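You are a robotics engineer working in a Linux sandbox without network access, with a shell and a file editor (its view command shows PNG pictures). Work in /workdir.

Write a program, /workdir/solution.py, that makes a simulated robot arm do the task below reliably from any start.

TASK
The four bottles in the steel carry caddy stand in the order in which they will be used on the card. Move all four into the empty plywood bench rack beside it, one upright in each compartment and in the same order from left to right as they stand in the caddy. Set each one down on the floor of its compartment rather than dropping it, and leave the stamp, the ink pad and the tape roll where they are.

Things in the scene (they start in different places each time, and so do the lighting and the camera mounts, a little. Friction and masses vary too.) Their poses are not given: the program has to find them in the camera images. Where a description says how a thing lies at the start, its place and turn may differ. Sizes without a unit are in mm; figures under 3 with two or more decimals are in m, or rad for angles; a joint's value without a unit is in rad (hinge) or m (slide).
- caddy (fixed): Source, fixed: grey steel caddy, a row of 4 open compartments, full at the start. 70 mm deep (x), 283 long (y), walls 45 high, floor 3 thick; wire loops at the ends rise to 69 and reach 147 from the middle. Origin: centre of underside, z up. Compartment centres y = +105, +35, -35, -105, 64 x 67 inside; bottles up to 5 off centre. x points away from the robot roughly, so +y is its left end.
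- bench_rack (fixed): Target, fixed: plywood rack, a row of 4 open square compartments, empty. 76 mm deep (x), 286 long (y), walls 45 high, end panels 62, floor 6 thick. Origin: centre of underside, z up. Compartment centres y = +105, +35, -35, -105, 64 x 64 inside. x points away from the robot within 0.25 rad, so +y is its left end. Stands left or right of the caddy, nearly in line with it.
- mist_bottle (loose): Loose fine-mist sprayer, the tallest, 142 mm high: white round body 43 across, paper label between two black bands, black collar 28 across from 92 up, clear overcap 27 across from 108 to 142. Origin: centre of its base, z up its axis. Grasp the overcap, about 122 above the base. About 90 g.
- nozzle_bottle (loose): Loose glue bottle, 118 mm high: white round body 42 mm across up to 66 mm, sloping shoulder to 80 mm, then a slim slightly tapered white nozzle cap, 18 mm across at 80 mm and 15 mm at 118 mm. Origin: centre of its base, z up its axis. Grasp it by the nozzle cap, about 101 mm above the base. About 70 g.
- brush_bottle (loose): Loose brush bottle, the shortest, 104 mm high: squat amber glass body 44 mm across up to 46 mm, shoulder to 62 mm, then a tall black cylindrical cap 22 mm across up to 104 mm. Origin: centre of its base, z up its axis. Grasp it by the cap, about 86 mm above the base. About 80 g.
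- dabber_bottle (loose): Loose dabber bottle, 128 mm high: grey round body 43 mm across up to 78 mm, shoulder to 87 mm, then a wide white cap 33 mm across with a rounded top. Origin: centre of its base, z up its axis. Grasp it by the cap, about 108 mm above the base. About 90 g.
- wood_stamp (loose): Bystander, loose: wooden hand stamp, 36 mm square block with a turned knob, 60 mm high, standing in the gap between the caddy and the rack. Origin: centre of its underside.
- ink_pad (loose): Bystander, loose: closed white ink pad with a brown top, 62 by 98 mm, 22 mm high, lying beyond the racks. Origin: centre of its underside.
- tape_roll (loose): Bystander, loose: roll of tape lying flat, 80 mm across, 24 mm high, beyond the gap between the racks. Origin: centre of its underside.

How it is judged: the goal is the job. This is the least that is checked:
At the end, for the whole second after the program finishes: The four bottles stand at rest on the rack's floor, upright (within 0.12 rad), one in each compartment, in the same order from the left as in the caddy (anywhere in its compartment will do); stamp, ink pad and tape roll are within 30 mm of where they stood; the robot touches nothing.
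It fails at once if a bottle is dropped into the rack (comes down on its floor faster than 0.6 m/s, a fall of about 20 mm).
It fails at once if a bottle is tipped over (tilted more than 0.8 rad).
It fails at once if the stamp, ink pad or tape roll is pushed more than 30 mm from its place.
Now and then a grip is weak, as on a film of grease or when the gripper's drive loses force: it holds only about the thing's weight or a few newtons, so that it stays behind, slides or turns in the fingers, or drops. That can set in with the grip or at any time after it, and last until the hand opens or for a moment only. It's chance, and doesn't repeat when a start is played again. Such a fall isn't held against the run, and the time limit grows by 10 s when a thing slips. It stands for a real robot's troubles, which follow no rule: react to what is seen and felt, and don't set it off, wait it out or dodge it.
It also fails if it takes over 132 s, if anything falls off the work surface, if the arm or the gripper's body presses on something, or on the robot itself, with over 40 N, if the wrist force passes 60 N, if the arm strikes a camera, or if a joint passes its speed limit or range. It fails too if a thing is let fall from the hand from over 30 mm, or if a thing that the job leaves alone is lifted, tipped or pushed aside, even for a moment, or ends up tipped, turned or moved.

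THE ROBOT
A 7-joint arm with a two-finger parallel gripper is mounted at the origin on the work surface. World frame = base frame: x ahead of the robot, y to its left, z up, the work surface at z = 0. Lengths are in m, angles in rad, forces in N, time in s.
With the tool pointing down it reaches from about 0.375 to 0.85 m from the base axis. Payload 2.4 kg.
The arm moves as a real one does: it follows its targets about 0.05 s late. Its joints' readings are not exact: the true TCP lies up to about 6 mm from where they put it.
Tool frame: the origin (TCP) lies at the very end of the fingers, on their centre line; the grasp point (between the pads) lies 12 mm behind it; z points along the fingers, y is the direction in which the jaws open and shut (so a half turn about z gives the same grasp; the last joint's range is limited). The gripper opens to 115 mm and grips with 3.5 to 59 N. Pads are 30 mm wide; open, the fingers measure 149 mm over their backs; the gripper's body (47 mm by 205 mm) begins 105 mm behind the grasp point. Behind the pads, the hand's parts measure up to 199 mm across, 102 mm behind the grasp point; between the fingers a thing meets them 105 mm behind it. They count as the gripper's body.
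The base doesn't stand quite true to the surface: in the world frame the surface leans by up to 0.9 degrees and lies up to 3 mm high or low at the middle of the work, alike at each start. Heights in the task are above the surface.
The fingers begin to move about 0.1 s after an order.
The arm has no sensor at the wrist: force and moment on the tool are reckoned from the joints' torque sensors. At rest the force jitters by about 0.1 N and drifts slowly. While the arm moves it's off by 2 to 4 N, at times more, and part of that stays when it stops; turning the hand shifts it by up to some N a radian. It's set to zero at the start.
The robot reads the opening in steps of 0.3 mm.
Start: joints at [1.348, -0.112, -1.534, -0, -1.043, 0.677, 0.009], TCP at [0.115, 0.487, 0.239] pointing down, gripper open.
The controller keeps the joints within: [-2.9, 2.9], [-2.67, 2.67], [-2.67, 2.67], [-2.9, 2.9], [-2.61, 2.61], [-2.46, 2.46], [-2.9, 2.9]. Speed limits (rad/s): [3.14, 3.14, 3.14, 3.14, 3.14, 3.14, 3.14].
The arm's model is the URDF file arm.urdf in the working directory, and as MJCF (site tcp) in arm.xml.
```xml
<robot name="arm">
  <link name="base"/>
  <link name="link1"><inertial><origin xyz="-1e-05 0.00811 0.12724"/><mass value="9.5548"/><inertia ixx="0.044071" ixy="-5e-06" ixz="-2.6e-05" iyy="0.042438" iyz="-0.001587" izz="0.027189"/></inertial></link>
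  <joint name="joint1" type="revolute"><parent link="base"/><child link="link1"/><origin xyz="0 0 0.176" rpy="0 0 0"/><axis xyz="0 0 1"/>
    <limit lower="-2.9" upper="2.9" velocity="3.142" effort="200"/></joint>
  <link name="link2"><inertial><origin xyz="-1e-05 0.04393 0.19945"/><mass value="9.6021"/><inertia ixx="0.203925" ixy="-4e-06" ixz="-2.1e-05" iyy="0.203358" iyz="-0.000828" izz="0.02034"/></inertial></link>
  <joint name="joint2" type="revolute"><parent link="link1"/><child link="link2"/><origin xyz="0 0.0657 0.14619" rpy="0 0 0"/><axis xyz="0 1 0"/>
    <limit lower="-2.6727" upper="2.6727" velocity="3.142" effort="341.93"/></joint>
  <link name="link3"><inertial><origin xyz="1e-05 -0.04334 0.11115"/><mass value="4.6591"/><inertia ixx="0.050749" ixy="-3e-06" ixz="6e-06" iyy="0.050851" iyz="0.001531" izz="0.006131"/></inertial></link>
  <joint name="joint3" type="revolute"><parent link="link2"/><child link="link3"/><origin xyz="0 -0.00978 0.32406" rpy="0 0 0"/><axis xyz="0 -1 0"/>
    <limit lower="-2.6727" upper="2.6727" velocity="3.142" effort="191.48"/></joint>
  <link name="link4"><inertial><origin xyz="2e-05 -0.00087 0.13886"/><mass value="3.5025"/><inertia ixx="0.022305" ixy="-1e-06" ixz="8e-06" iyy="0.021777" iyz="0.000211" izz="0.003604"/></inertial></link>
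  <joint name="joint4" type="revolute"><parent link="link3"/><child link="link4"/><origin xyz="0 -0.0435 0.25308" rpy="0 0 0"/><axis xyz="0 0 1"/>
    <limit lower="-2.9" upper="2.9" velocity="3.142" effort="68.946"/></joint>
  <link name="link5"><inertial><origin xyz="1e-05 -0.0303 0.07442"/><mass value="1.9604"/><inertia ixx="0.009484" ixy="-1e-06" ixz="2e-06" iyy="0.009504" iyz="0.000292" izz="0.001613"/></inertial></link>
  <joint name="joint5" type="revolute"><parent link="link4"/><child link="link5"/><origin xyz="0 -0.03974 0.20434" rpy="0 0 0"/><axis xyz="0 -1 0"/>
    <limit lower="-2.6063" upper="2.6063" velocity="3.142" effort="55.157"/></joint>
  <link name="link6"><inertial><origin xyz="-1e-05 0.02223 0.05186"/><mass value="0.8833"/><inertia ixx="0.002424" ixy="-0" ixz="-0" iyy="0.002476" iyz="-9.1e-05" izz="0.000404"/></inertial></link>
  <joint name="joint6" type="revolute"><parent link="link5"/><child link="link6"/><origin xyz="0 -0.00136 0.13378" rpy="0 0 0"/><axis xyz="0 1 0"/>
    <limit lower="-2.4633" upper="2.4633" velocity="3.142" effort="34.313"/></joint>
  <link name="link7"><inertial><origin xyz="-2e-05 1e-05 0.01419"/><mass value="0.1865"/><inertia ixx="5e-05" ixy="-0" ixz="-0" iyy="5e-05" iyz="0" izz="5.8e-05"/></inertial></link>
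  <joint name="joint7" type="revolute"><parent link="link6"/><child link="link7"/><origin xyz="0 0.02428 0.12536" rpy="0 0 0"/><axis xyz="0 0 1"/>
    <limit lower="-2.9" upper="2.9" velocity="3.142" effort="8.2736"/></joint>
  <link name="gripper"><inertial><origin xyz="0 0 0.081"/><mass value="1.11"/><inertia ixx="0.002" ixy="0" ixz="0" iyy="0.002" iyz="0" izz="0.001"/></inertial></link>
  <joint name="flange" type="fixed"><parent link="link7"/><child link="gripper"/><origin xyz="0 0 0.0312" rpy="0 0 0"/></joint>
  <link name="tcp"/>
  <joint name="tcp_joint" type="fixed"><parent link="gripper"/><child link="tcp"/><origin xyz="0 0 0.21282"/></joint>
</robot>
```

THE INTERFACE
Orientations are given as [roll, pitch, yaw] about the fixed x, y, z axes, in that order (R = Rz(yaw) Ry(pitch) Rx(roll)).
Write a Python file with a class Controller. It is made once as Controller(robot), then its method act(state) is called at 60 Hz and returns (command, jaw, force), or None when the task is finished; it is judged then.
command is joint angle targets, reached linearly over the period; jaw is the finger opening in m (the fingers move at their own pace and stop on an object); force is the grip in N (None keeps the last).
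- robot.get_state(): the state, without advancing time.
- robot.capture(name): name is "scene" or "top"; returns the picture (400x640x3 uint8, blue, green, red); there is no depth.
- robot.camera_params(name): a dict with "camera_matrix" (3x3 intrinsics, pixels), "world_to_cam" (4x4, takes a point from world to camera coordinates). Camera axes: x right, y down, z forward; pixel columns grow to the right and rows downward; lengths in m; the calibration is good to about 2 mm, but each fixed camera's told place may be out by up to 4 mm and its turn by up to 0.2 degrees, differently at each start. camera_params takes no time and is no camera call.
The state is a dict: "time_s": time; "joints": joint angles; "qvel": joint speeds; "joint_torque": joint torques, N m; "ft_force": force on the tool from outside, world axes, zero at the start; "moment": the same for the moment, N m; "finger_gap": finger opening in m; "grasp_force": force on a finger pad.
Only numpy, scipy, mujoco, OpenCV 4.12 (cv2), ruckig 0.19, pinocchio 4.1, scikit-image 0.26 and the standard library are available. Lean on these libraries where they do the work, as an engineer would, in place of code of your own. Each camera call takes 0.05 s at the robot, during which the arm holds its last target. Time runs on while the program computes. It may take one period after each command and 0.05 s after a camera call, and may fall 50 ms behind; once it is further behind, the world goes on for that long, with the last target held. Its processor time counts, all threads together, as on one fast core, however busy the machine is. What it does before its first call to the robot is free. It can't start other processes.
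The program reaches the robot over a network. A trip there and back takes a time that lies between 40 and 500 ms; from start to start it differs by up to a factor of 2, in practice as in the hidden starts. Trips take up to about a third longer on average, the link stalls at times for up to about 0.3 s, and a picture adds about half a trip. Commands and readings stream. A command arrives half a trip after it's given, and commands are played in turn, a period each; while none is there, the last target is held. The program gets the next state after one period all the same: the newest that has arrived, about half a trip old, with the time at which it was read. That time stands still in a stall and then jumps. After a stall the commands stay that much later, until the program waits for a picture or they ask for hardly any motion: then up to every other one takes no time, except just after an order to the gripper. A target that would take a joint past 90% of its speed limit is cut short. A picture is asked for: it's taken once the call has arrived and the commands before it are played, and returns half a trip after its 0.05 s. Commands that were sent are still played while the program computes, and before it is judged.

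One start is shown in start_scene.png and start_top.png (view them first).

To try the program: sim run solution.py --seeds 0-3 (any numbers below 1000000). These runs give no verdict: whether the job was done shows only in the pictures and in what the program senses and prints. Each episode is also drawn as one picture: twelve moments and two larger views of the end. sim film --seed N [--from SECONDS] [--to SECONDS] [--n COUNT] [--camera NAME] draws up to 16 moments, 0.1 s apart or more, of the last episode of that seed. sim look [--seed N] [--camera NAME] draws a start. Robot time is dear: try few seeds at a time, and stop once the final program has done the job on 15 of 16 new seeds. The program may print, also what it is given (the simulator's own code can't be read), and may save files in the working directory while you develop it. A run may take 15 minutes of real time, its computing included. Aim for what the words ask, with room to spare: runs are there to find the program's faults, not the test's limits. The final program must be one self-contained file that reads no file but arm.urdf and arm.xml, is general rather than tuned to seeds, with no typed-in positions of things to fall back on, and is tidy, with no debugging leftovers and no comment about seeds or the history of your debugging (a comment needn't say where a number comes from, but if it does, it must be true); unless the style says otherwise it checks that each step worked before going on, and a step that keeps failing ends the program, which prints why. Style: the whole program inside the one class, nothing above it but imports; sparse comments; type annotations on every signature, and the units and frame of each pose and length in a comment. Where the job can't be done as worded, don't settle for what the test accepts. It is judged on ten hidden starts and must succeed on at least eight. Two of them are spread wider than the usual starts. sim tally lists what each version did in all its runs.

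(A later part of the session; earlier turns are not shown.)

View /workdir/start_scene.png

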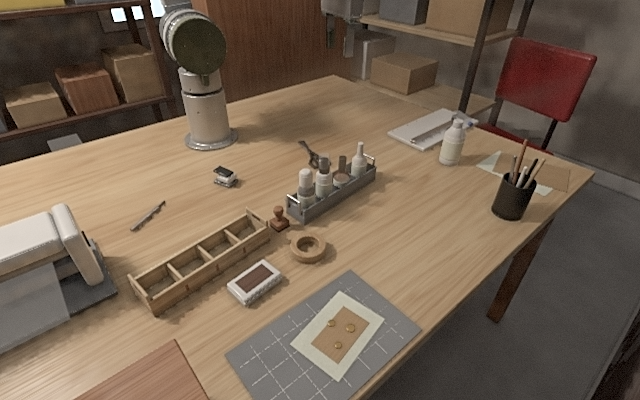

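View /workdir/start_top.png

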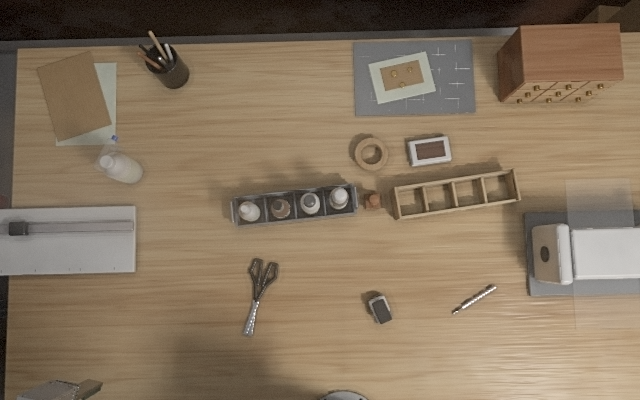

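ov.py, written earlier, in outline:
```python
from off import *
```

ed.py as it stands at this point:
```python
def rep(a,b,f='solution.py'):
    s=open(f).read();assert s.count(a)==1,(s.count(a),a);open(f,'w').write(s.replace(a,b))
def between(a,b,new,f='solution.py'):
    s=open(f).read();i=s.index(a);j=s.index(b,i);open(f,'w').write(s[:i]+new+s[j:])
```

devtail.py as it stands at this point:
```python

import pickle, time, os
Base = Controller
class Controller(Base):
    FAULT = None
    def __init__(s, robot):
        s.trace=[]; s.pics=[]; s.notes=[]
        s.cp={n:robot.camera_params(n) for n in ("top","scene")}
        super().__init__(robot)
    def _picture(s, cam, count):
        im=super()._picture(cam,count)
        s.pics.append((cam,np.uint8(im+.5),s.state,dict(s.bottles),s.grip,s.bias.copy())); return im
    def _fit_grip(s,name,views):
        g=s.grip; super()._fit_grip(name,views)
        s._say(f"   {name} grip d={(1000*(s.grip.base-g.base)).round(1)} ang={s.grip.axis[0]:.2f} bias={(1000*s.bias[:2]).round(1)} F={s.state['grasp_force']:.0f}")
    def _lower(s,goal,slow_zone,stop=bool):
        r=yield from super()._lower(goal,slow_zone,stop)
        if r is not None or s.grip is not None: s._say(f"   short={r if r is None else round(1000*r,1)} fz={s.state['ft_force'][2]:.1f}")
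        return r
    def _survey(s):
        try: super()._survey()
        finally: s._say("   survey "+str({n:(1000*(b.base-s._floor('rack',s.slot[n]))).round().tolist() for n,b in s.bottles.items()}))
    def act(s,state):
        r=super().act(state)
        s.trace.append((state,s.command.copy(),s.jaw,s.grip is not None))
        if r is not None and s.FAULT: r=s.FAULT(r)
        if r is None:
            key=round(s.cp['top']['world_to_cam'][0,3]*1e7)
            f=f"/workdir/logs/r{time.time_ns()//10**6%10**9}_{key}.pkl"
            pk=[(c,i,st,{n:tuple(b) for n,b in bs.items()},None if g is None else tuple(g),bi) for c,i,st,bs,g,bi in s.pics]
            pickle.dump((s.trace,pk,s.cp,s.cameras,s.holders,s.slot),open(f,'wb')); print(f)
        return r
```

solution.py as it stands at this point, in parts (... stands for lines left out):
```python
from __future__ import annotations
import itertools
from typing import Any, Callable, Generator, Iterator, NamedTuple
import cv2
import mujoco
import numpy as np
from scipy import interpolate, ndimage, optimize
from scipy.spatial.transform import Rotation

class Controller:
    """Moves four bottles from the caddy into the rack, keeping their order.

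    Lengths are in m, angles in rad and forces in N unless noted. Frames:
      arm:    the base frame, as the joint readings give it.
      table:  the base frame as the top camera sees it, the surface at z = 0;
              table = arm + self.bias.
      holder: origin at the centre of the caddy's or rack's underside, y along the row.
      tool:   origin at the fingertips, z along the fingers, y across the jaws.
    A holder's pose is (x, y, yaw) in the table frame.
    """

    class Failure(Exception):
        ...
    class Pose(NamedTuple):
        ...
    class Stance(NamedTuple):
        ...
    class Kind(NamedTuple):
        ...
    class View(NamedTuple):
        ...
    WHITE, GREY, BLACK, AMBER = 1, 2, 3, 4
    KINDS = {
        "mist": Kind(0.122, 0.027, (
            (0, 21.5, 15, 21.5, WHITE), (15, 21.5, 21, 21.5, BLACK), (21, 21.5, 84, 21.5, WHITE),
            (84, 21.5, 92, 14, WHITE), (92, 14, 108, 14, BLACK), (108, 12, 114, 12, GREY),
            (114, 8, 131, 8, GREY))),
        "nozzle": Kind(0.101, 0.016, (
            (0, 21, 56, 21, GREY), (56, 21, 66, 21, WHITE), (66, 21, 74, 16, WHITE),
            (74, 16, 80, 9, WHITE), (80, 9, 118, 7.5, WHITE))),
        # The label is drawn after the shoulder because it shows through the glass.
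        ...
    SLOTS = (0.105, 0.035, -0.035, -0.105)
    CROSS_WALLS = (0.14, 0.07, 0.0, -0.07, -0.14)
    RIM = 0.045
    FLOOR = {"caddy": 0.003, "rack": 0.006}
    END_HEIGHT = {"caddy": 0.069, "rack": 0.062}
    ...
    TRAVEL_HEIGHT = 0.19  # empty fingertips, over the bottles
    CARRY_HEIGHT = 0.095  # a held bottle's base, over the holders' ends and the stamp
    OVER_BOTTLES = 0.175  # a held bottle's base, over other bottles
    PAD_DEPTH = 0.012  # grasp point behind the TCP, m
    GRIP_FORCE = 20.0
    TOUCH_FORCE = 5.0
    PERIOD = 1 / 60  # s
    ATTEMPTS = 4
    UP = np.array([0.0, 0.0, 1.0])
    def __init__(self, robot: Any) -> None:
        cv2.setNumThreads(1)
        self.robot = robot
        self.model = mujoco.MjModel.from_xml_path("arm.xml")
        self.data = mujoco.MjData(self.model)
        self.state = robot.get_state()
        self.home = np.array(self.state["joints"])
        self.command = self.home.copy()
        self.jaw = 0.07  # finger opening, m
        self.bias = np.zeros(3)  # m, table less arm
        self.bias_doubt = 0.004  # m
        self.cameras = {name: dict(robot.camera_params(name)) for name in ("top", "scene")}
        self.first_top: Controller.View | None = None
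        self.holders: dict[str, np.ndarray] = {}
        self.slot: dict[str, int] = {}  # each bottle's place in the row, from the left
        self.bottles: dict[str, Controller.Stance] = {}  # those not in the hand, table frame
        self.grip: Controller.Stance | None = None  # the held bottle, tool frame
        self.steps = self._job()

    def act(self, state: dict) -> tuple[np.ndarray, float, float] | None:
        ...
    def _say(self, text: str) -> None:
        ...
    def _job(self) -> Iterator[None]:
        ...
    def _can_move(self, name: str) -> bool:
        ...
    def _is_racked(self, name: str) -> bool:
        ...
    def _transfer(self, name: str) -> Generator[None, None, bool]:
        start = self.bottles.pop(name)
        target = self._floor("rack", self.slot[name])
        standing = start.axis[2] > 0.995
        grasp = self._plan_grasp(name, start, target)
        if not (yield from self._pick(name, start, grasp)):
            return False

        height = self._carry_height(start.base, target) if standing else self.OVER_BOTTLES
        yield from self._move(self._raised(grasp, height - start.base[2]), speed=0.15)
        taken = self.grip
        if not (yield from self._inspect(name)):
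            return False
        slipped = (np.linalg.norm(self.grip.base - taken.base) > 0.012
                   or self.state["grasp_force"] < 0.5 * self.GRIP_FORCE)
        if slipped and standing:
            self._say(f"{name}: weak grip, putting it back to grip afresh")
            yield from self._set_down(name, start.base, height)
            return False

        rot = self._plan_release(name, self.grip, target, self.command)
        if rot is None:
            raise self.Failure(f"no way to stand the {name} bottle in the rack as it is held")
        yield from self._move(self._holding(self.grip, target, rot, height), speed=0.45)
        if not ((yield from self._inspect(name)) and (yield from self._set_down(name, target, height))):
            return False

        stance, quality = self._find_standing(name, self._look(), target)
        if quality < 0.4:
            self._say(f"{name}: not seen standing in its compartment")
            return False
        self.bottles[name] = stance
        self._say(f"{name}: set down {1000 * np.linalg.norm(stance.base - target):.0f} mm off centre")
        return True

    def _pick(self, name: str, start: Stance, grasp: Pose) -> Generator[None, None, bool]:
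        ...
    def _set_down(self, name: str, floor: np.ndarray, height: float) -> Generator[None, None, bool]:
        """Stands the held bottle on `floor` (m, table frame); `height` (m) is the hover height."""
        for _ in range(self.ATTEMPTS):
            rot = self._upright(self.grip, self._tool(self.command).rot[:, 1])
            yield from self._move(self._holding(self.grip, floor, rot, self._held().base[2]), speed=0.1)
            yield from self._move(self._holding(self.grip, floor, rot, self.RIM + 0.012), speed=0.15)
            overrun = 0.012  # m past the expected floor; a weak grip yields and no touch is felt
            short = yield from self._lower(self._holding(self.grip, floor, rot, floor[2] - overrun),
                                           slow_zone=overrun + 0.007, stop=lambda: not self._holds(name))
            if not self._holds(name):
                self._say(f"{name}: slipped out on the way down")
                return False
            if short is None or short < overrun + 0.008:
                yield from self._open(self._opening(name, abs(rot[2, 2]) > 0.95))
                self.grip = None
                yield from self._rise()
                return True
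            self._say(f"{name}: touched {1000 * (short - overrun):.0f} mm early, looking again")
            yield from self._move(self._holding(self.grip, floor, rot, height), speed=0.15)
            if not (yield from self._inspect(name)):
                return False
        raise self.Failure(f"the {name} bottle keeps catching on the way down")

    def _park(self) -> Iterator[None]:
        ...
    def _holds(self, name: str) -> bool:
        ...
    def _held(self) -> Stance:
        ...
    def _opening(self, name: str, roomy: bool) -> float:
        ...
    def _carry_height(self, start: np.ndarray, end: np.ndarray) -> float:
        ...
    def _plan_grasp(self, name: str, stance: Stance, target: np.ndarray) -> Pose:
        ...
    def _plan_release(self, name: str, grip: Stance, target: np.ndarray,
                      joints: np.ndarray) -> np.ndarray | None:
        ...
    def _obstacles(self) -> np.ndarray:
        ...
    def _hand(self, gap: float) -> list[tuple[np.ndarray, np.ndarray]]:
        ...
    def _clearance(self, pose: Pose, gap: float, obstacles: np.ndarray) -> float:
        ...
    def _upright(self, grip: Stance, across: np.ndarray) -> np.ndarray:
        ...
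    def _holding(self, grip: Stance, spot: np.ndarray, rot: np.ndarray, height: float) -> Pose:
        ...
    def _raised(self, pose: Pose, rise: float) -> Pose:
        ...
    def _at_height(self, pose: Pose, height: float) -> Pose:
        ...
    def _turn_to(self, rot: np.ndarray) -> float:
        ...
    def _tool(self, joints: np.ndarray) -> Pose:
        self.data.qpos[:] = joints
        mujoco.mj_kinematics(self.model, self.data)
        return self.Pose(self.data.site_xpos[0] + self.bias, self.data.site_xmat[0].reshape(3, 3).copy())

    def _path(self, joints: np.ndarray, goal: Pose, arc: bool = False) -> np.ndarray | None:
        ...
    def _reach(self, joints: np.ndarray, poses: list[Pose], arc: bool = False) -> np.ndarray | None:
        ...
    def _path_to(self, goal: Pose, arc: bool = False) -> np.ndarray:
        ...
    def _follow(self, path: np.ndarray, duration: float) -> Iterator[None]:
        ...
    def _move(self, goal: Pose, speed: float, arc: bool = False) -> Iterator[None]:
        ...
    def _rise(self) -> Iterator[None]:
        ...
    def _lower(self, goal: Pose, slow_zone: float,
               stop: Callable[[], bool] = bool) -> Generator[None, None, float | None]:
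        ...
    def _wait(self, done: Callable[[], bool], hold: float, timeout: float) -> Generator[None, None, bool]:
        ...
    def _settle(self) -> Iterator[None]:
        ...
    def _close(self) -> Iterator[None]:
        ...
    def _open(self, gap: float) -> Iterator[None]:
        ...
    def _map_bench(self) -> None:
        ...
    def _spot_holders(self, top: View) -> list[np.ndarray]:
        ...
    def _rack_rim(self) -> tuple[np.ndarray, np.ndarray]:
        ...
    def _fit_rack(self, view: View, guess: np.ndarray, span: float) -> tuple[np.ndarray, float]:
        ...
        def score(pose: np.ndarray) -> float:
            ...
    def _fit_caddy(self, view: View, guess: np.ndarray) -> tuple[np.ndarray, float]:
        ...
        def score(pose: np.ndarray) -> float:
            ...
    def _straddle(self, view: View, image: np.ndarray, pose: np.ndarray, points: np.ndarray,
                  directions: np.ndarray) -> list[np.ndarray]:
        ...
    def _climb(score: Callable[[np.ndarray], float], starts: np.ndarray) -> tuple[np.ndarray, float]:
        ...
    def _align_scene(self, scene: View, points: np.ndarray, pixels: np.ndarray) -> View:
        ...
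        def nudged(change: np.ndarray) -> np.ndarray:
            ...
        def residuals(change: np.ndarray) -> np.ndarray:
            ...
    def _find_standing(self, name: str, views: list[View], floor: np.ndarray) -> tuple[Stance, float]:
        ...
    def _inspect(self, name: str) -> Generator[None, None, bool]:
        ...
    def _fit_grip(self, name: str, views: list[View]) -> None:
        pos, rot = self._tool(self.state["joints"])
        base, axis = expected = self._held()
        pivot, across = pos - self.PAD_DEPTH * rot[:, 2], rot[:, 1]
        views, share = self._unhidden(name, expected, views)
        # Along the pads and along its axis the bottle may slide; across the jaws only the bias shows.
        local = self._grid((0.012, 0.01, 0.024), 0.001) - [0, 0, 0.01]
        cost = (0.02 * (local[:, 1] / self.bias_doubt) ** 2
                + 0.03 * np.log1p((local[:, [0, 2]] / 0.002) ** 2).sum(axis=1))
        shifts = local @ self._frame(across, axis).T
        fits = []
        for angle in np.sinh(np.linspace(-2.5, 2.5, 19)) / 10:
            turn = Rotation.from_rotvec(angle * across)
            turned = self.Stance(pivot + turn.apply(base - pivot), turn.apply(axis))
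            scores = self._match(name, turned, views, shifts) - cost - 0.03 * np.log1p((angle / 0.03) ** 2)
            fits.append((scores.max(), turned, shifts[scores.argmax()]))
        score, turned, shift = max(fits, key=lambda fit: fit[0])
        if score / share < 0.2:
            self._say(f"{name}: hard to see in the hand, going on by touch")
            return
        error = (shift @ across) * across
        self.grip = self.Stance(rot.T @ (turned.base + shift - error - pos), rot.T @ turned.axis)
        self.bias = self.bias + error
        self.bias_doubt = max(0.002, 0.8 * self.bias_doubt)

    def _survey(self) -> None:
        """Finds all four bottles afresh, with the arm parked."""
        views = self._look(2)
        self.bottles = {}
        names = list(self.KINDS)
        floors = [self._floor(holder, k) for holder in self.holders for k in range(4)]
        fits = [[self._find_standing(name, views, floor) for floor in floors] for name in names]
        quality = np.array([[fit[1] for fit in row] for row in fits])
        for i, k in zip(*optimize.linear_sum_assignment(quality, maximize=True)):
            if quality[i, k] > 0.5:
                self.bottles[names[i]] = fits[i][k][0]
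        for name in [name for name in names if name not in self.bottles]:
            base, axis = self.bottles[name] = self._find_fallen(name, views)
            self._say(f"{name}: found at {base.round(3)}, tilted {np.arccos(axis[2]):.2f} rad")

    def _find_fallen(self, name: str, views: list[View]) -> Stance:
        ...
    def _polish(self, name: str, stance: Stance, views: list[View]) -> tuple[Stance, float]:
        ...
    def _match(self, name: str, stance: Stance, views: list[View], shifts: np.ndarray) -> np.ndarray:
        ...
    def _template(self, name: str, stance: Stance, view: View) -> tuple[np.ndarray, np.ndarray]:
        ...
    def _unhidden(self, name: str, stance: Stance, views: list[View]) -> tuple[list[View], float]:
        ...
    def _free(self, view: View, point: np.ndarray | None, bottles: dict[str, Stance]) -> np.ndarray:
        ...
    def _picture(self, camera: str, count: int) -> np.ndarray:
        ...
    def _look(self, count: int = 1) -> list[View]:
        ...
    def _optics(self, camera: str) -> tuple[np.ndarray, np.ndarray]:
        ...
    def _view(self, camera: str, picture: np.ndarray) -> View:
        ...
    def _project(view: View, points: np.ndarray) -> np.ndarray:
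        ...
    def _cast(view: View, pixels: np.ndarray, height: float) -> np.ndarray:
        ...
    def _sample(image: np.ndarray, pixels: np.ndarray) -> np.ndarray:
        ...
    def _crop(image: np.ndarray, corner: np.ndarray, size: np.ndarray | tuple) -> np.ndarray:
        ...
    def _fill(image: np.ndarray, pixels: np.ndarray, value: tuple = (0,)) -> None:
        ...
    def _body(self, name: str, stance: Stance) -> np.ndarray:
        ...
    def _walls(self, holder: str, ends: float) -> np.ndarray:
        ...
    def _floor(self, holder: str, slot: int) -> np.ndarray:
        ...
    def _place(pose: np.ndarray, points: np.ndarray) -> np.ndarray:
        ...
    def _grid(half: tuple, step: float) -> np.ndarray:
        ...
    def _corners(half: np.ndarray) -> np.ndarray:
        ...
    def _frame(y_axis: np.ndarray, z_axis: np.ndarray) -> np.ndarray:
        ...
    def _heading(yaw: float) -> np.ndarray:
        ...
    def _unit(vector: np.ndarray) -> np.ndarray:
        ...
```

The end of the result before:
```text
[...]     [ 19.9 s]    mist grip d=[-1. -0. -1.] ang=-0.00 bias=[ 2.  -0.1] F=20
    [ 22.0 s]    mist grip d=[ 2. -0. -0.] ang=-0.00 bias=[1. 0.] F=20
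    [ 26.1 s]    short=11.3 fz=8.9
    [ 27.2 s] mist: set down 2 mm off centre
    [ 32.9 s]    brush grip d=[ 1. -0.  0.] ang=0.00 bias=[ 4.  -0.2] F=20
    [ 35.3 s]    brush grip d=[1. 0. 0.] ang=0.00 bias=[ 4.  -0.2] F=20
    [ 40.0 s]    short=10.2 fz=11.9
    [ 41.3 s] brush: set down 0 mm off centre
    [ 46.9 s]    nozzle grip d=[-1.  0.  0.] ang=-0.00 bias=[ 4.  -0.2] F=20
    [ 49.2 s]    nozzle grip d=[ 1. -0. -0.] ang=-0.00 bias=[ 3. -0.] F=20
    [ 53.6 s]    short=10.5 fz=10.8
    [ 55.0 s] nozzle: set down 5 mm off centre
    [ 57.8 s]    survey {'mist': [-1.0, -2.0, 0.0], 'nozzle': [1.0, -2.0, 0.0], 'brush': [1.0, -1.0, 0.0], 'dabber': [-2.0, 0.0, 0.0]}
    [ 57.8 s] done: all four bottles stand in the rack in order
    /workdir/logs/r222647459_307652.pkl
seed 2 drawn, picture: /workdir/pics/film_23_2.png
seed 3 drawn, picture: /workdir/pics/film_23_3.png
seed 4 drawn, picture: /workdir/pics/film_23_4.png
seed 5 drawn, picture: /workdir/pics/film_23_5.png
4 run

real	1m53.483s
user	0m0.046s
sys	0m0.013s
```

```bash
cd /workdir; cat > v2.py <<'E'
from ov import *
log,pics,cp,info=pickle.load(open(sorted(glob.glob('logs/e*.pkl'))[1],'rb'));r=Fake(cp);r.im=pics[0][2];c=C(r);c._map_bench()
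print(c.bottles['brush'],info['jobs'][1]);row=[];s=c.bottles['brush'];f=c._floor('rack',2)
for tag,st,r.im in pics[6:12]:
    v=c._look();c.state=st
    b=s if tag in('pre','grasp') and len(row)<3 else C.Stance(s.base+[0,0,.085],c.UP) if tag=='lift' else C.Stance(f+[0,0,.082*(tag=='hover')],c.UP)
    row.append(crop(c,r.im['scene'],v[1],'brush',b,w=25))
cv2.imwrite('pics/a.png',np.hstack(row))
k=[i for i,l in enumerate(log) if l[0]=='hold'];k=[i for i in k if i-1 not in k][1]
for tag,st,q,pc,pm in log[k-150:k+80:4]: print(tag,round(st['time_s'],2),pc*1000,(pm-pc)*1000,st['ft_force'],round(st['finger_gap']*1000,1),round(st['grasp_force'],1))
E
python v2.py; sim film --seed 2 --from 39.5 --to 42.5 --n 12
```

View /workdir/pics/a.png

```text
[  0.0 s] from the left: nozzle, dabber, brush, mist
Stance(base=array([0.498, 0.161, 0.003]), axis=array([0., 0., 1.])) ('brush', array([0.501, 0.164, 0.003]), array([ 0.433, -0.22 ,  0.006]), 0.074)
down 25.78 [ 433.486 -220.482  105.2  ] [-0.319  0.027 11.843] [-1.787  0.436  0.252] 21.4 19.9
down 25.78 [ 433.486 -220.482  100.991] [-0.319  0.027 16.052] [-1.787  0.436  0.252] 21.4 19.9
down 25.78 [ 433.486 -220.482   97.953] [-0.319  0.027 19.09 ] [-1.787  0.436  0.252] 21.4 19.9
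down 26.0 [ 433.486 -220.482   96.076] [-0.139 -0.069 11.808] [-1.122  1.05   0.28 ] 21.4 19.9
down 26.07 [ 433.486 -220.482   95.202] [ 0.415 -0.399 12.538] [-2.245  1.461 -0.053] 21.4 19.9
down 26.13 [ 433.486 -220.482   95.002] [ 0.96  -0.606  9.559] [-1.389 -0.484 -1.199] 21.4 19.9
down 26.2 [ 433.486 -220.482   95.   ] [ 0.853 -0.526  5.109] [-2.041 -1.18  -2.239] 21.4 19.9
down 26.27 [ 433.486 -220.482   95.   ] [-0.605  0.187  1.6  ] [-1.985  0.207 -2.899] 21.4 19.9
down 26.32 [ 433.486 -220.482   95.   ] [-0.691  0.262  0.144] [-2.529 -0.065 -2.322] 21.4 19.9
down 26.39 [ 433.486 -220.482   95.   ] [-0.116 -0.111 -0.086] [-2.612 -0.273 -1.601] 21.4 19.9
touch 26.47 [ 433.486 -220.482   94.8  ] [ 0.247 -0.223  0.348] [-2.416 -0.797 -1.329] 21.4 19.9
touch 26.53 [ 433.486 -220.482   94.   ] [ 0.03  -0.162  0.969] [-2.665 -0.302 -1.47 ] 21.4 19.9
touch 26.59 [ 433.486 -220.482   93.2  ] [-0.005 -0.104  1.738] [-3.076 -0.757 -1.574] 21.4 19.9
touch 26.66 [ 433.486 -220.482   92.4  ] [ 0.619 -0.453  2.327] [-2.778 -0.102 -1.407] 21.4 19.9
touch 26.73 [ 433.486 -220.482   91.6  ] [ 0.53  -0.403  2.056] [-2.193 -0.759 -1.772] 21.4 19.9
touch 26.8 [ 433.486 -220.482   90.8  ] [-0.079 -0.097  1.559] [-1.036 -0.76  -1.091] 21.4 19.9
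touch 26.87 [ 433.486 -220.482   90.   ] [-0.08  -0.088  1.428] [-2.111 -1.141 -1.344] 21.4 19.9
touch 26.92 [ 433.486 -220.482   89.2  ] [ 0.012 -0.134  1.637] [-1.915 -0.872 -1.403] 21.4 19.9
touch 26.92 [ 433.486 -220.482   88.4  ] [ 0.012 -0.134  2.437] [-1.915 -0.872 -1.403] 21.4 19.9
touch 26.92 [ 433.486 -220.482   87.6  ] [ 0.012 -0.134  3.237] [-1.915 -0.872 -1.403] 21.4 19.9
touch 27.12 [ 433.486 -220.482   86.8  ] [-0.044 -0.098  2.848] [-0.961  0.024 -2.412] 21.4 19.9
touch 27.2 [ 433.486 -220.482   86.   ] [-0.08  -0.111  3.677] [-1.372  0.348 -1.733] 21.4 19.9
touch 27.27 [ 433.486 -220.482   85.2  ] [-0.032 -0.123  4.09 ] [-0.777  0.511 -2.06 ] 21.4 19.9
touch 27.33 [ 433.486 -220.482   84.4  ] [ 0.397 -0.328  4.11 ] [-0.722  0.376 -2.782] 21.4 19.9
touch 27.4 [ 433.486 -220.482   83.6  ] [ 0.019 -0.147  3.884] [-0.207  0.734 -1.495] 21.4 19.9
touch 27.47 [ 433.486 -220.482   82.8  ] [-0.138 -0.047  3.739] [-1.671  0.48  -0.347] 21.4 19.9
touch 27.53 [ 433.486 -220.482   82.   ] [-0.064 -0.124  3.744] [-1.547  0.843  0.064] 21.4 19.9
touch 27.6 [ 433.486 -220.482   81.2  ] [ 0.011 -0.12   3.794] [-1.888  1.352 -0.475] 21.4 19.9
touch 27.67 [ 433.486 -220.482   80.4  ] [-0.034 -0.092  3.78 ] [-2.097  0.708 -0.887] 21.4 19.9
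touch 27.73 [ 433.486 -220.482   79.6  ] [-0.049 -0.107  3.766] [-2.121  0.33  -1.38 ] 21.4 19.9
touch 27.8 [ 433.486 -220.482   78.8  ] [-0.062 -0.107  3.766] [-2.991 -0.287 -0.651] 21.4 19.9
touch 27.87 [ 433.486 -220.482   78.   ] [-0.041 -0.103  3.779] [-2.468  0.727 -0.81 ] 21.4 19.9
touch 27.93 [ 433.486 -220.482   77.2  ] [-0.047 -0.096  3.764] [-3.311  0.775 -0.754] 21.4 19.9
touch 27.99 [ 433.486 -220.482   76.4  ] [-0.047 -0.108  3.872] [-3.227  0.189 -0.58 ] 21.4 19.9
touch 28.07 [ 433.486 -220.482   75.6  ] [-0.039 -0.123  3.792] [-1.719  0.389 -0.681] 21.4 19.9
touch 28.12 [ 433.486 -220.482   74.8  ] [-0.026 -0.12   3.994] [-2.439  0.718 -0.11 ] 21.4 19.9
touch 28.2 [ 433.486 -220.482   74.   ] [-0.046 -0.12   3.785] [-2.197  0.481 -1.702] 21.4 19.9
touch 28.27 [ 433.486 -220.482   73.2  ] [-0.022 -0.3    4.19 ] [-3.176  0.306  0.776] 21.4 19.9
hold 28.33 [ 433.486 -220.482   73.   ] [ 0.261 -0.492  4.284] [-3.11   0.609  6.88 ] 21.4 19.9
hold 28.4 [ 433.486 -220.482   73.   ] [ 0.401 -0.729  4.207] [-3.692  1.069 11.353] 21.4 19.9
hold 28.42 [ 433.486 -220.482   73.   ] [ 0.457 -0.759  4.202] [-4.189  1.104 12.128] 21.4 19.9
hold 28.42 [ 433.486 -220.482   73.   ] [ 0.457 -0.759  4.202] [-4.189  1.104 12.128] 21.4 19.9
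hold 28.42 [ 433.486 -220.482   73.   ] [ 0.457 -0.759  4.202] [-4.189  1.104 12.128] 21.4 19.9
hold 28.42 [ 433.486 -220.482   73.   ] [ 0.457 -0.759  4.202] [-4.189  1.104 12.128] 21.4 19.9
open 29.09 [ 433.486 -220.482   73.   ] [ 1.069 -1.164  4.034] [-5.212  1.99  20.718] 21.4 19.9
open 29.15 [ 433.486 -220.482   73.   ] [ 1.063 -1.164  4.039] [-5.098  1.871 20.748] 21.4 19.9
open 29.23 [ 433.486 -220.482   73.   ] [ 1.121 -1.185  3.995] [-5.053  1.601 10.333] 21.4 5.7
open 29.29 [ 433.486 -220.482   73.   ] [ 1.486 -0.555  0.682] [-1.037  0.115 -1.657] 26.3 0.0
open 29.36 [ 433.486 -220.482   73.   ] [-0.431 -0.123 -0.582] [-2.452  0.452 -0.404] 33.7 0.0
open 29.43 [ 433.486 -220.482   73.   ] [ 0.652 -0.358 -0.111] [-1.648  0.433 -1.514] 41.9 0.0
open 29.49 [ 433.486 -220.482   73.   ] [ 0.23  -0.33  -0.452] [-1.368 -0.239 -1.554] 49.9 0.0
open 29.55 [ 433.486 -220.482   73.   ] [-0.049 -0.115 -0.532] [-2.944  1.09  -1.587] 57.3 0.0
open 29.62 [ 433.486 -220.482   73.   ] [ 0.66  -0.492 -0.178] [-1.13   0.123 -2.557] 66.6 0.0
open 29.69 [ 433.486 -220.482   73.   ] [ 0.038 -0.174 -0.493] [-0.748  0.363 -2.498] 72.9 0.0
open 29.76 [ 433.486 -220.482   73.   ] [ 0.247 -0.254 -0.416] [-1.085  0.954 -1.802] 74.5 0.0
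open 29.82 [ 433.486 -220.482   73.   ] [ 0.444 -0.387 -0.245] [-1.202  1.413 -1.373] 74.8 0.0
up 29.89 [ 433.486 -220.482   73.124] [ 0.098 -0.166 -0.614] [-2.358  2.117 -1.682] 75.1 0.0
up 29.96 [ 433.486 -220.482   74.416] [ 0.301 -0.316 -1.807] [-2.132  1.583 -1.045] 75.1 0.0
picture: /workdir/pics/part_0_2.png
```

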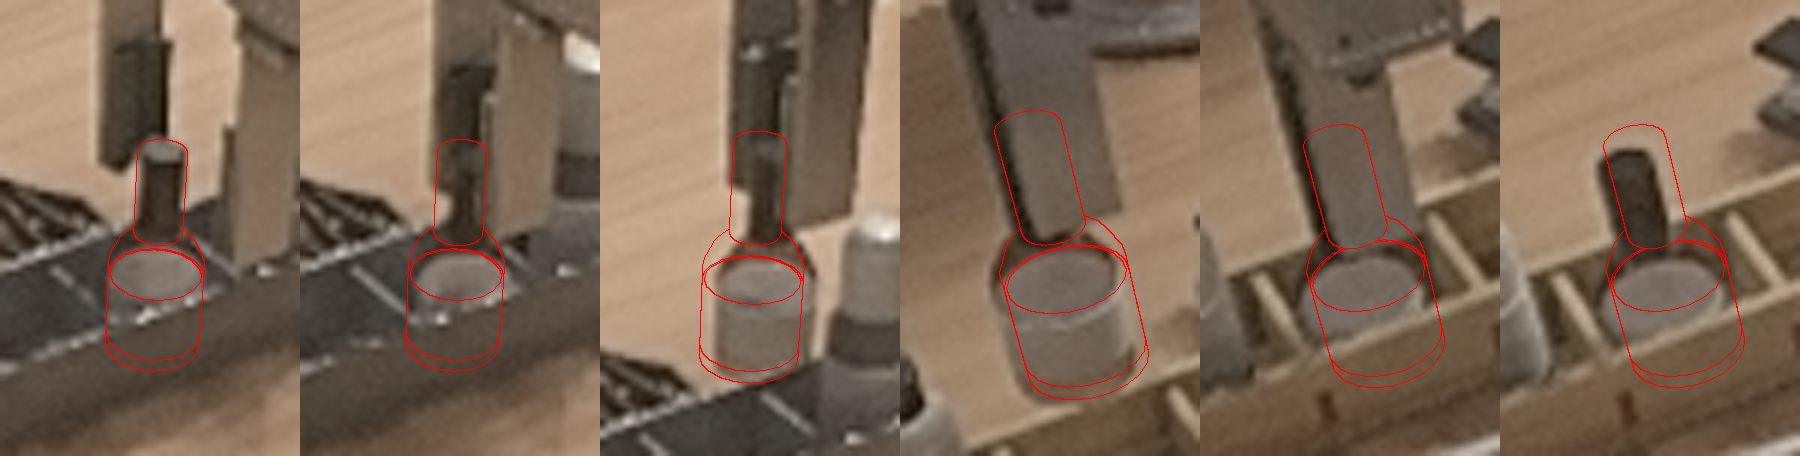

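```bash
cd /workdir; cat > rl.py <<'E'
from ov import *
def load(f):
    trace,pk,cp,cams,holders,slot=pickle.load(open(f,'rb'))
    r=Fake(cp);r.im={p[0]:p[1] for p in pk[:2]};c=C(r);c._map_bench();looks=[]
    for a,b in zip(pk[2::2],pk[3::2]): looks.append(dict(im={a[0]:a[1],b[0]:b[1]},st=b[2],bottles={n:C.Stance(*v) for n,v in b[3].items()},grip=b[4] and C.Stance(*b[4]),bias=b[5]))
    return c,r,looks,trace
def use(c,r,l):
    r.im=l['im'];c.state=l['st'];c.bottles=dict(l['bottles']);c.grip=l['grip'];c.bias=l['bias'];return c._look()
if __name__=='__main__':
    c,r,L,_=load(glob.glob('logs/r*_118270.pkl')[0]);v=c._look();s=c.bottles['brush']
    row=[crop(c,r.im[n],v[k],'brush',s,w=25,draw=d) for k,n in enumerate(('top','scene')) for d in(0,1)];print(s)
    for l in L[6:8]:
        v=use(c,r,l);c._fit_grip('brush',v);row.append(crop(c,r.im['scene'],v[1],'brush',c._held(),w=25));print(c._held(),c._tool(c.state['joints']).pos)
    v=use(c,r,L[-1]);c._survey();s=c.bottles['brush'];print(s,c._floor('rack',1))
    row+=[crop(c,r.im[n],v[k],'brush',s,w=25,draw=d) for k,n in enumerate(('top','scene')) for d in(0,1)]+[row[0]*0]*2
    cv2.imwrite('pics/a.png',np.vstack([np.hstack(row[:6]),np.hstack(row[6:])]))
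E
python rl.py
```

View /workdir/pics/a.png

```text
[  0.0 s] from the left: dabber, brush, mist, nozzle
Stance(base=array([0.567, 0.241, 0.003]), axis=array([0., 0., 1.]))
Stance(base=array([0.57 , 0.24 , 0.094]), axis=array([0., 0., 1.])) [0.57  0.24  0.169]
Stance(base=array([ 0.521, -0.145,  0.091]), axis=array([0.005, 0.027, 1.   ])) [ 0.522 -0.141  0.171]
Stance(base=array([ 0.527, -0.146,  0.006]), axis=array([0., 0., 1.])) [ 0.521 -0.14   0.006]
```

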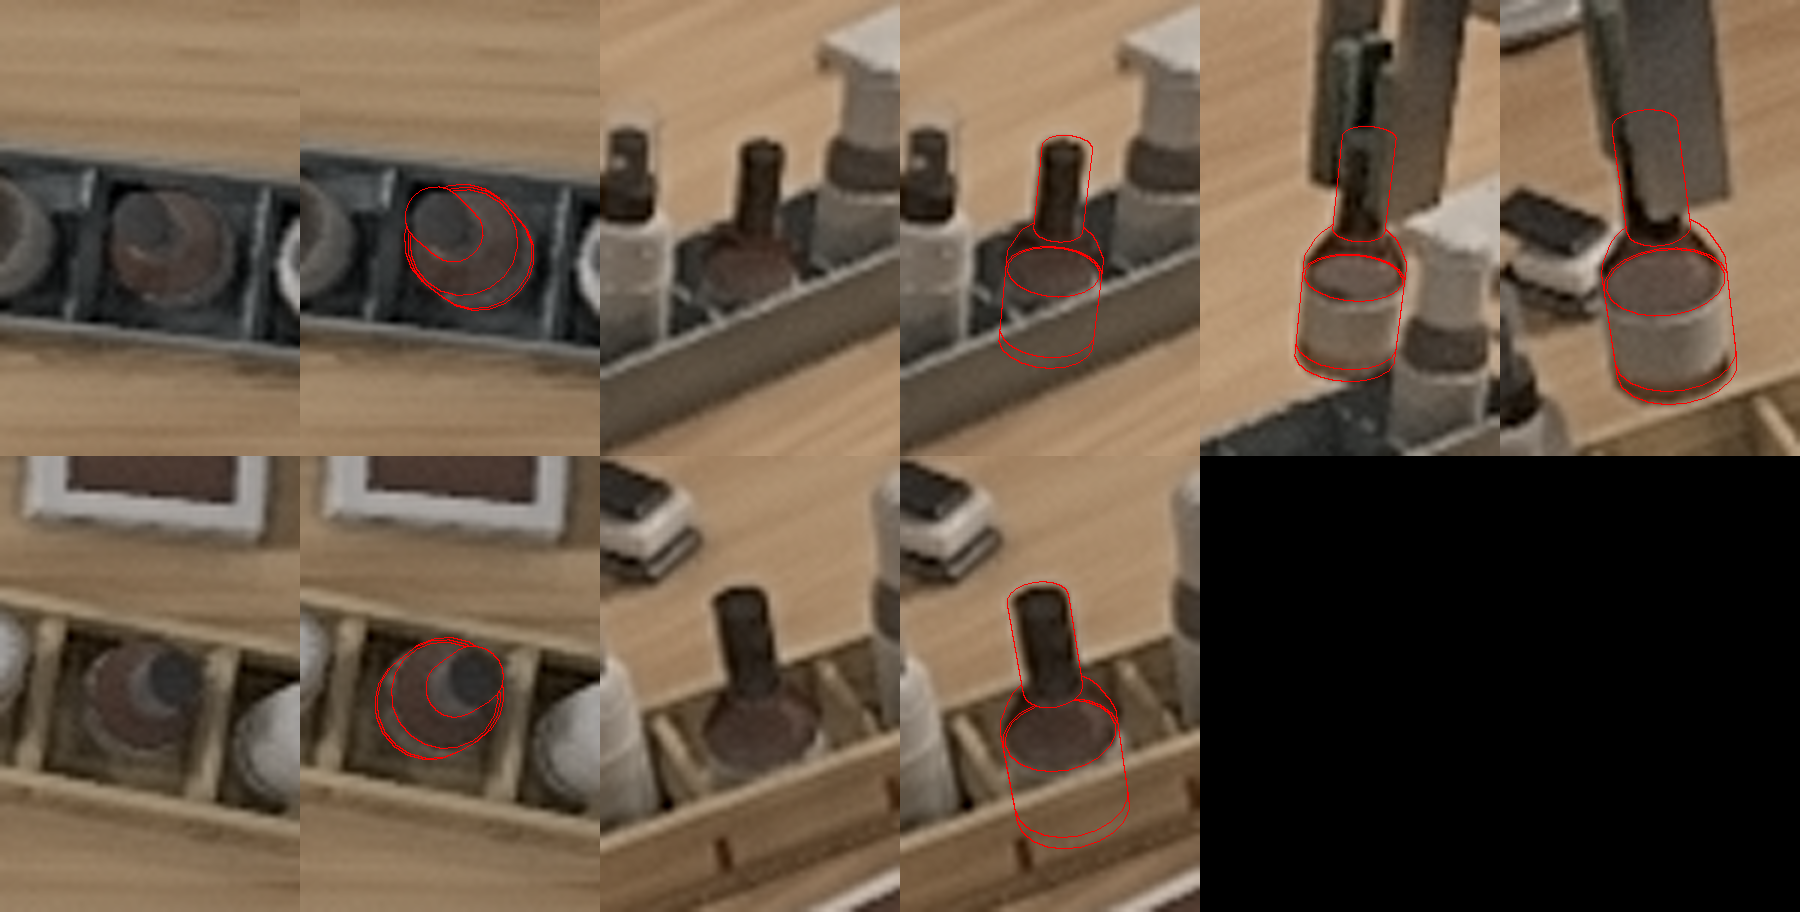

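```bash
cd /workdir; python - <<'E'
from ed import *
rep('''              table = arm + self.bias.''','''              the TCP is self.overreach further from the base axis than in the arm frame.''')
rep('''        self.bias = np.zeros(3)  # m, table less arm
        self.bias_doubt = 0.004  # m
''','''        self.overreach = 0.0  # m, learnt from seeing the held bottles
''')
rep('''        return self.Pose(self.data.site_xpos[0] + self.bias, self.data.site_xmat[0].reshape(3, 3).copy())
''','''        pos, rot = self.data.site_xpos[0], self.data.site_xmat[0].reshape(3, 3)
        return self.Pose(pos + self.overreach * self._unit(pos * [1, 1, 0]), rot.copy())
''')
between('''        taken = self.grip
''','''        rot = self._plan_release(name, self.grip''','''        taken = self.grip
        if not (yield from self._inspect(name)):
            return False
        if (np.linalg.norm((self.grip.base - taken.base)[[0, 2]]) < 0.009
                and self.state["grasp_force"] > 0.5 * self.GRIP_FORCE):
            self.grip = taken
        elif standing:
            self._say(f"{name}: weak grip, putting it back to grip afresh")
            yield from self._set_down(name, start.base, height)
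            return False

''')
rep('''            self._say(f"{name}: touched {1000 * (short - overrun):.0f} mm early, looking again")
''','''            self._say(f"{name}: touched {1000 * (short - overrun):.0f} mm early, looking again")
            # It is on the rim, or has slid and is on the floor: either way its height is now known.
            level = self._held().base[2]
            error = min(self.RIM - level, floor[2] - level, key=abs)
            self.grip = self.Stance(self.grip.base + error * self.grip.axis, self.grip.axis)
''')
between('''        # Along the pads and along its axis''','''    def _survey''','''        # The bottle may have slid along the pads or its own axis, and turned about the jaw axis.
        local = self._grid((0.012, 0.01, 0.024), 0.001) - [0, 0, 0.01]
        cost = (0.02 * (local[:, 1] / 0.003) ** 2
                + np.log1p((local[:, [0, 2]] / [0.005, 0.002]) ** 2) @ [0.06, 0.03])
        shifts = local @ self._frame(across, axis).T
        fits = []
        for angle in np.sinh(np.linspace(-2.5, 2.5, 19)) / 10:
            turn = Rotation.from_rotvec(angle * across)
            turned = self.Stance(pivot + turn.apply(base - pivot), turn.apply(axis))
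            scores = self._match(name, turned, views, shifts) / share - cost
            fits.append((scores.max() - 0.03 * np.log1p((angle / 0.012) ** 2), turned, shifts[scores.argmax()]))
        score, turned, shift = max(fits, key=lambda fit: fit[0])
        if score < 0.25:
            self._say(f"{name}: hard to see in the hand, going on by touch")
            return
        # It is centred between the jaws, so an offset across them is the arm's own error.
        seen = turned.base + shift
        self.overreach += 0.6 * ((seen - pos) @ across) * (across @ self._unit(pos * [1, 1, 0]))
        self.grip = self.Stance(rot.T @ (seen - self._tool(self.state["joints"]).pos), rot.T @ turned.axis)

''')
f='devtail.py'
rep("s.bias.copy()","s.overreach",f); rep("bias={(1000*s.bias[:2]).round(1)}","over={1000*s.overreach:.1f}",f)
rep("c.bias=l['bias']","c.overreach=l['bias'] if np.isscalar(l['bias']) else 0.",'rl.py')
E
cat > fault.py <<'E'

Dev = Controller
class Controller(Dev):
    "Opens the hand part-way through one carry, to exercise the recovery."
    def __init__(s, robot):
        super().__init__(robot)
        rng=np.random.default_rng(abs(round(s.cp['top']['world_to_cam'][0,3]*1e7))+SALT)
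        s.which=rng.integers(4); s.frac=rng.uniform(0.03,0.97); s.left=None
    def _transfer(s,name):
        s.cur=name; s.y0=s.bottles[name].base[1]; s.y1=s._floor('rack',s.slot[name])[1]
        s.nth=sum(s._is_racked(n) for n in s.bottles)
        return (yield from super()._transfer(name))
    def FAULT(s,r):
        if s.left is None and s.grip is not None and s.nth==s.which and (s._tool(s.command).pos[1]-s.y0)/(s.y1-s.y0)>s.frac:
            s.left=14; s._say(f"   INJECT drop {s.cur} at {s.frac:.2f}")
        if s.left:
            s.left-=1; return r[0],s.KINDS[s.cur].cap+.006,r[2]
        return r
SALT=0
E
cat solution.py devtail.py > dev.py; cat dev.py fault.py > devf.py; time sim run devf.py --seeds 6-9
```

```text
seed 6: ran (127.98 s, 21.41 s of it while the program computed)
  peaks (forces smoothed over 0.04 s; joint_speed as a share of its limit): {'wrist_N': 11.72, 'joint_speed': 0.51}
  printed:
    [  0.0 s] from the left: brush, nozzle, dabber, mist
    [  7.5 s]    mist grip d=[-1. -0. -1.] ang=-0.00 over=0.0 F=20
    [  9.7 s]    mist grip d=[ 1.7 -0.6 -5. ] ang=-0.00 over=0.5 F=20
    [ 14.0 s]    short=14.8 fz=11.1
    [ 15.1 s] mist: set down 0 mm off centre
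    [ 21.1 s]    dabber grip d=[-1.  0. -1.] ang=0.00 over=0.5 F=20
    [ 23.3 s]    dabber grip d=[ 1.8 -0.5 -4. ] ang=0.00 over=1.0 F=20
    [ 27.5 s]    short=13.9 fz=13.3
    [ 28.7 s] dabber: set down 1 mm off centre
    [ 34.6 s] nozzle: slipped out of the fingers
    [ 37.1 s]    survey {'mist': [-1.0, 0.0, 0.0], 'nozzle': [42.0, 377.0, -3.0], 'brush': [36.0, 377.0, -3.0], 'dabber': [-1.0, -1.0, 0.0]}
    [ 44.8 s]    nozzle grip d=[ 0.2 -0.4  1. ] ang=-0.00 over=1.6 F=20
    [ 47.0 s]    nozzle grip d=[ 0.8 -0.5 -0. ] ang=-0.00 over=2.2 F=20
    [ 51.5 s]    short=9.9 fz=10.6
    [ 52.7 s] nozzle: set down 2 mm off centre
    [ 58.5 s]    brush grip d=[-0.8 -0.5  0. ] ang=0.00 over=2.8 F=20
    [ 59.9 s]    INJECT drop brush at 0.63
    [ 60.8 s] brush: slipped out of the fingers
    [ 63.9 s] brush: found at [0.091 0.646 0.108], tilted 1.89 rad
    [ 63.9 s]    survey {'mist': [-1.0, 0.0, 0.0], 'nozzle': [-1.0, -1.0, 0.0], 'dabber': [-1.0, -1.0, 0.0], 'brush': [-461.0, 813.0, 102.0]}
    [ 76.6 s] brush: poor grip, 1 mm and 0 N
    [ 77.8 s] brush: poor grip, 1 mm and 0 N
    [ 83.0 s] brush: found at [0.584 0.116 0.04 ], tilted 1.42 rad
    [ 83.0 s]    survey {'mist': [-1.0, 0.0, 0.0], 'nozzle': [-1.0, -1.0, 0.0], 'dabber': [-1.0, -1.0, 0.0], 'brush': [33.0, 284.0, 34.0]}
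    [ 95.0 s] brush: poor grip, 1 mm and 0 N
    [ 96.3 s] brush: poor grip, 1 mm and 0 N
    [100.9 s] brush: found at [0.09  0.64  0.109], tilted 1.93 rad
    [100.9 s]    survey {'mist': [-1.0, 0.0, 0.0], 'nozzle': [-1.0, -1.0, 0.0], 'dabber': [-1.0, -1.0, 0.0], 'brush': [-461.0, 808.0, 103.0]}
    [114.1 s] brush: poor grip, 1 mm and 0 N
    [115.5 s] brush: poor grip, 1 mm and 0 N
    [121.0 s] brush: found at [0.091 0.646 0.11 ], tilted 1.89 rad
    [121.0 s]    survey {'mist': [-1.0, 0.0, 0.0], 'nozzle': [-1.0, -1.0, 0.0], 'dabber': [-1.0, -1.0, 0.0], 'brush': [-461.0, 813.0, 104.0]}
    [121.0 s] stopped: the brush bottle failed 4 times
    /workdir/logs/r223019435_108962.pkl
seed 7: ran (68.24 s, 7.22 s of it while the program computed)
  peaks (forces smoothed over 0.04 s; joint_speed as a share of its limit): {'wrist_N': 19.88, 'joint_speed': 0.51}
  printed:
    [  0.0 s] from the left: mist, dabber, nozzle, brush
    [  7.4 s]    mist grip d=[-1. -0. -1.] ang=-0.00 over=-0.0 F=20
    [  9.5 s]    mist grip d=[-4. -0. -2.] ang=-0.00 over=-0.0 F=20
    [ 13.8 s]    short=15.5 fz=11.9
    [ 14.9 s] mist: set down 2 mm off centre
    [ 20.3 s] dabber: slipped out of the fingers
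    [ 23.2 s]    survey {'mist': [-2.0, 1.0, 0.0], 'nozzle': [-15.0, -384.0, -3.0], 'brush': [-20.0, -382.0, -3.0], 'dabber': [-9.0, -386.0, -3.0]}
    [ 30.3 s]    dabber grip d=[-1.9  0.4 -1. ] ang=-0.00 over=-0.6 F=20
    [ 32.4 s]    dabber grip d=[-2.5 -1.1 -2. ] ang=-0.00 over=0.5 F=20
    [ 35.9 s]    short=15.6 fz=4.5
    [ 37.0 s] dabber: set down 2 mm off centre
    [ 42.7 s]    nozzle grip d=[-1.2 -0.5  0. ] ang=-0.00 over=1.0 F=20
    [ 45.2 s]    nozzle grip d=[-2.4 -1.   1. ] ang=0.03 over=2.1 F=20
    [ 49.3 s]    short=12.7 fz=10.5
    [ 50.5 s] nozzle: set down 2 mm off centre
    [ 56.2 s]    brush grip d=[-0.5 -1.1  1. ] ang=-0.00 over=3.2 F=20
    [ 57.5 s]    INJECT drop brush at 0.62
    [ 58.5 s] brush: slipped out of the fingers
    [ 61.2 s] brush: found at [ 0.353 -0.171  0.023], tilted 1.60 rad
    [ 61.2 s]    survey {'mist': [-2.0, 1.0, 0.0], 'nozzle': [-2.0, -1.0, 0.0], 'dabber': [-2.0, 2.0, 0.0], 'brush': [-105.0, -276.0, 17.0]}
    [ 61.2 s] stopped: no room to grip the brush bottle where it lies, tilted 1.6 rad
    /workdir/logs/r222901683_276813.pkl
seed 8: ran (55.96 s, 3.61 s of it while the program computed)
  peaks (forces smoothed over 0.04 s; joint_speed as a share of its limit): {'wrist_N': 14.15, 'joint_speed': 0.51}
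  printed:
    [  0.0 s] from the left: nozzle, dabber, mist, brush
    [  7.8 s]    nozzle grip d=[-0.4 -1.   0. ] ang=-0.00 over=1.1 F=20
    [ 10.0 s]    nozzle grip d=[-3.2 -1.9  0. ] ang=-0.00 over=3.4 F=20
    [ 14.0 s]    short=13.4 fz=7.0
    [ 15.2 s] nozzle: set down 4 mm off centre
    [ 20.8 s]    dabber grip d=[-1.  0. -2.] ang=0.00 over=3.4 F=20
    [ 23.1 s]    dabber grip d=[-4.9 -0.4 -1. ] ang=0.00 over=3.9 F=20
    [ 27.4 s]    short=14.5 fz=11.2
    [ 28.5 s] dabber: set down 5 mm off centre
    [ 34.0 s]    mist grip d=[-1.3 -0.6  3. ] ang=0.00 over=4.4 F=20
    [ 36.3 s]    mist grip d=[-1.8 -1.2  3. ] ang=0.00 over=6.2 F=20
    [ 39.8 s]    short=16.8 fz=7.0
    [ 40.8 s] mist: set down 4 mm off centre
    [ 46.6 s]    brush grip d=[-0. -0.  0.] ang=-0.00 over=6.2 F=20
    [ 48.0 s]    INJECT drop brush at 0.63
    [ 49.0 s] brush: slipped out of the fingers
    [ 51.9 s] brush: found at [ 0.552 -0.073  0.022], tilted 1.55 rad
    [ 51.9 s]    survey {'mist': [0.0, 0.0, 0.0], 'nozzle': [-2.0, -1.0, 0.0], 'dabber': [1.0, -3.0, 0.0], 'brush': [38.0, -90.0, 16.0]}
    [ 51.9 s] stopped: no room to grip the brush bottle where it lies, tilted 1.6 rad
    /workdir/logs/r222858068_945.pkl
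seed 9: ran (53.64 s, 4.02 s of it while the program computed)
  peaks (forces smoothed over 0.04 s; joint_speed as a share of its limit): {'wrist_N': 13.83, 'joint_speed': 0.51}
  printed:
    [  0.0 s] from the left: brush, mist, nozzle, dabber
    [  7.1 s]    dabber grip d=[-4.9 -0.4 -1. ] ang=-0.00 over=0.6 F=20
    [  9.3 s]    dabber grip d=[-1.7  0.6 -0. ] ang=-0.00 over=0.1 F=20
    [ 14.3 s]    short=10.1 fz=8.9
    [ 15.5 s] dabber: set down 6 mm off centre
    [ 21.0 s] nozzle: slipped out of the fingers
    [ 23.4 s]    survey {'mist': [-5.0, 388.0, -3.0], 'nozzle': [-7.0, 385.0, -3.0], 'brush': [-1.0, 391.0, -3.0], 'dabber': [1.0, -6.0, 0.0]}
    [ 30.3 s]    nozzle grip d=[-4.6 -1.3 -0. ] ang=0.00 over=1.9 F=19
    [ 32.5 s]    nozzle grip d=[-0.2 -0.5 -0. ] ang=0.00 over=2.4 F=19
    [ 37.4 s]    short=10.0 fz=13.9
    [ 38.6 s] nozzle: set down 2 mm off centre
    [ 44.4 s]    mist grip d=[-4.8 -0.5 -1. ] ang=-0.00 over=2.9 F=19
    [ 45.6 s]    INJECT drop mist at 0.48
    [ 46.6 s] mist: slipped out of the fingers
    [ 49.5 s] mist: found at [0.607 0.039 0.024], tilted 1.56 rad
    [ 49.5 s]    survey {'nozzle': [1.0, -1.0, 0.0], 'brush': [-0.0, 390.0, -3.0], 'dabber': [1.0, -6.0, 0.0], 'mist': [36.0, 186.0, 18.0]}
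    [ 49.5 s] stopped: no room to grip the mist bottle where it lies, tilted 1.6 rad
    /workdir/logs/r222873897_404799.pkl
seed 6 drawn, picture: /workdir/pics/film_27_6.png
seed 7 drawn, picture: /workdir/pics/film_27_7.png
seed 8 drawn, picture: /workdir/pics/film_27_8.png
seed 9 drawn, picture: /workdir/pics/film_27_9.png
4 run

real	4m33.928s
user	0m0.040s
sys	0m0.012s
```

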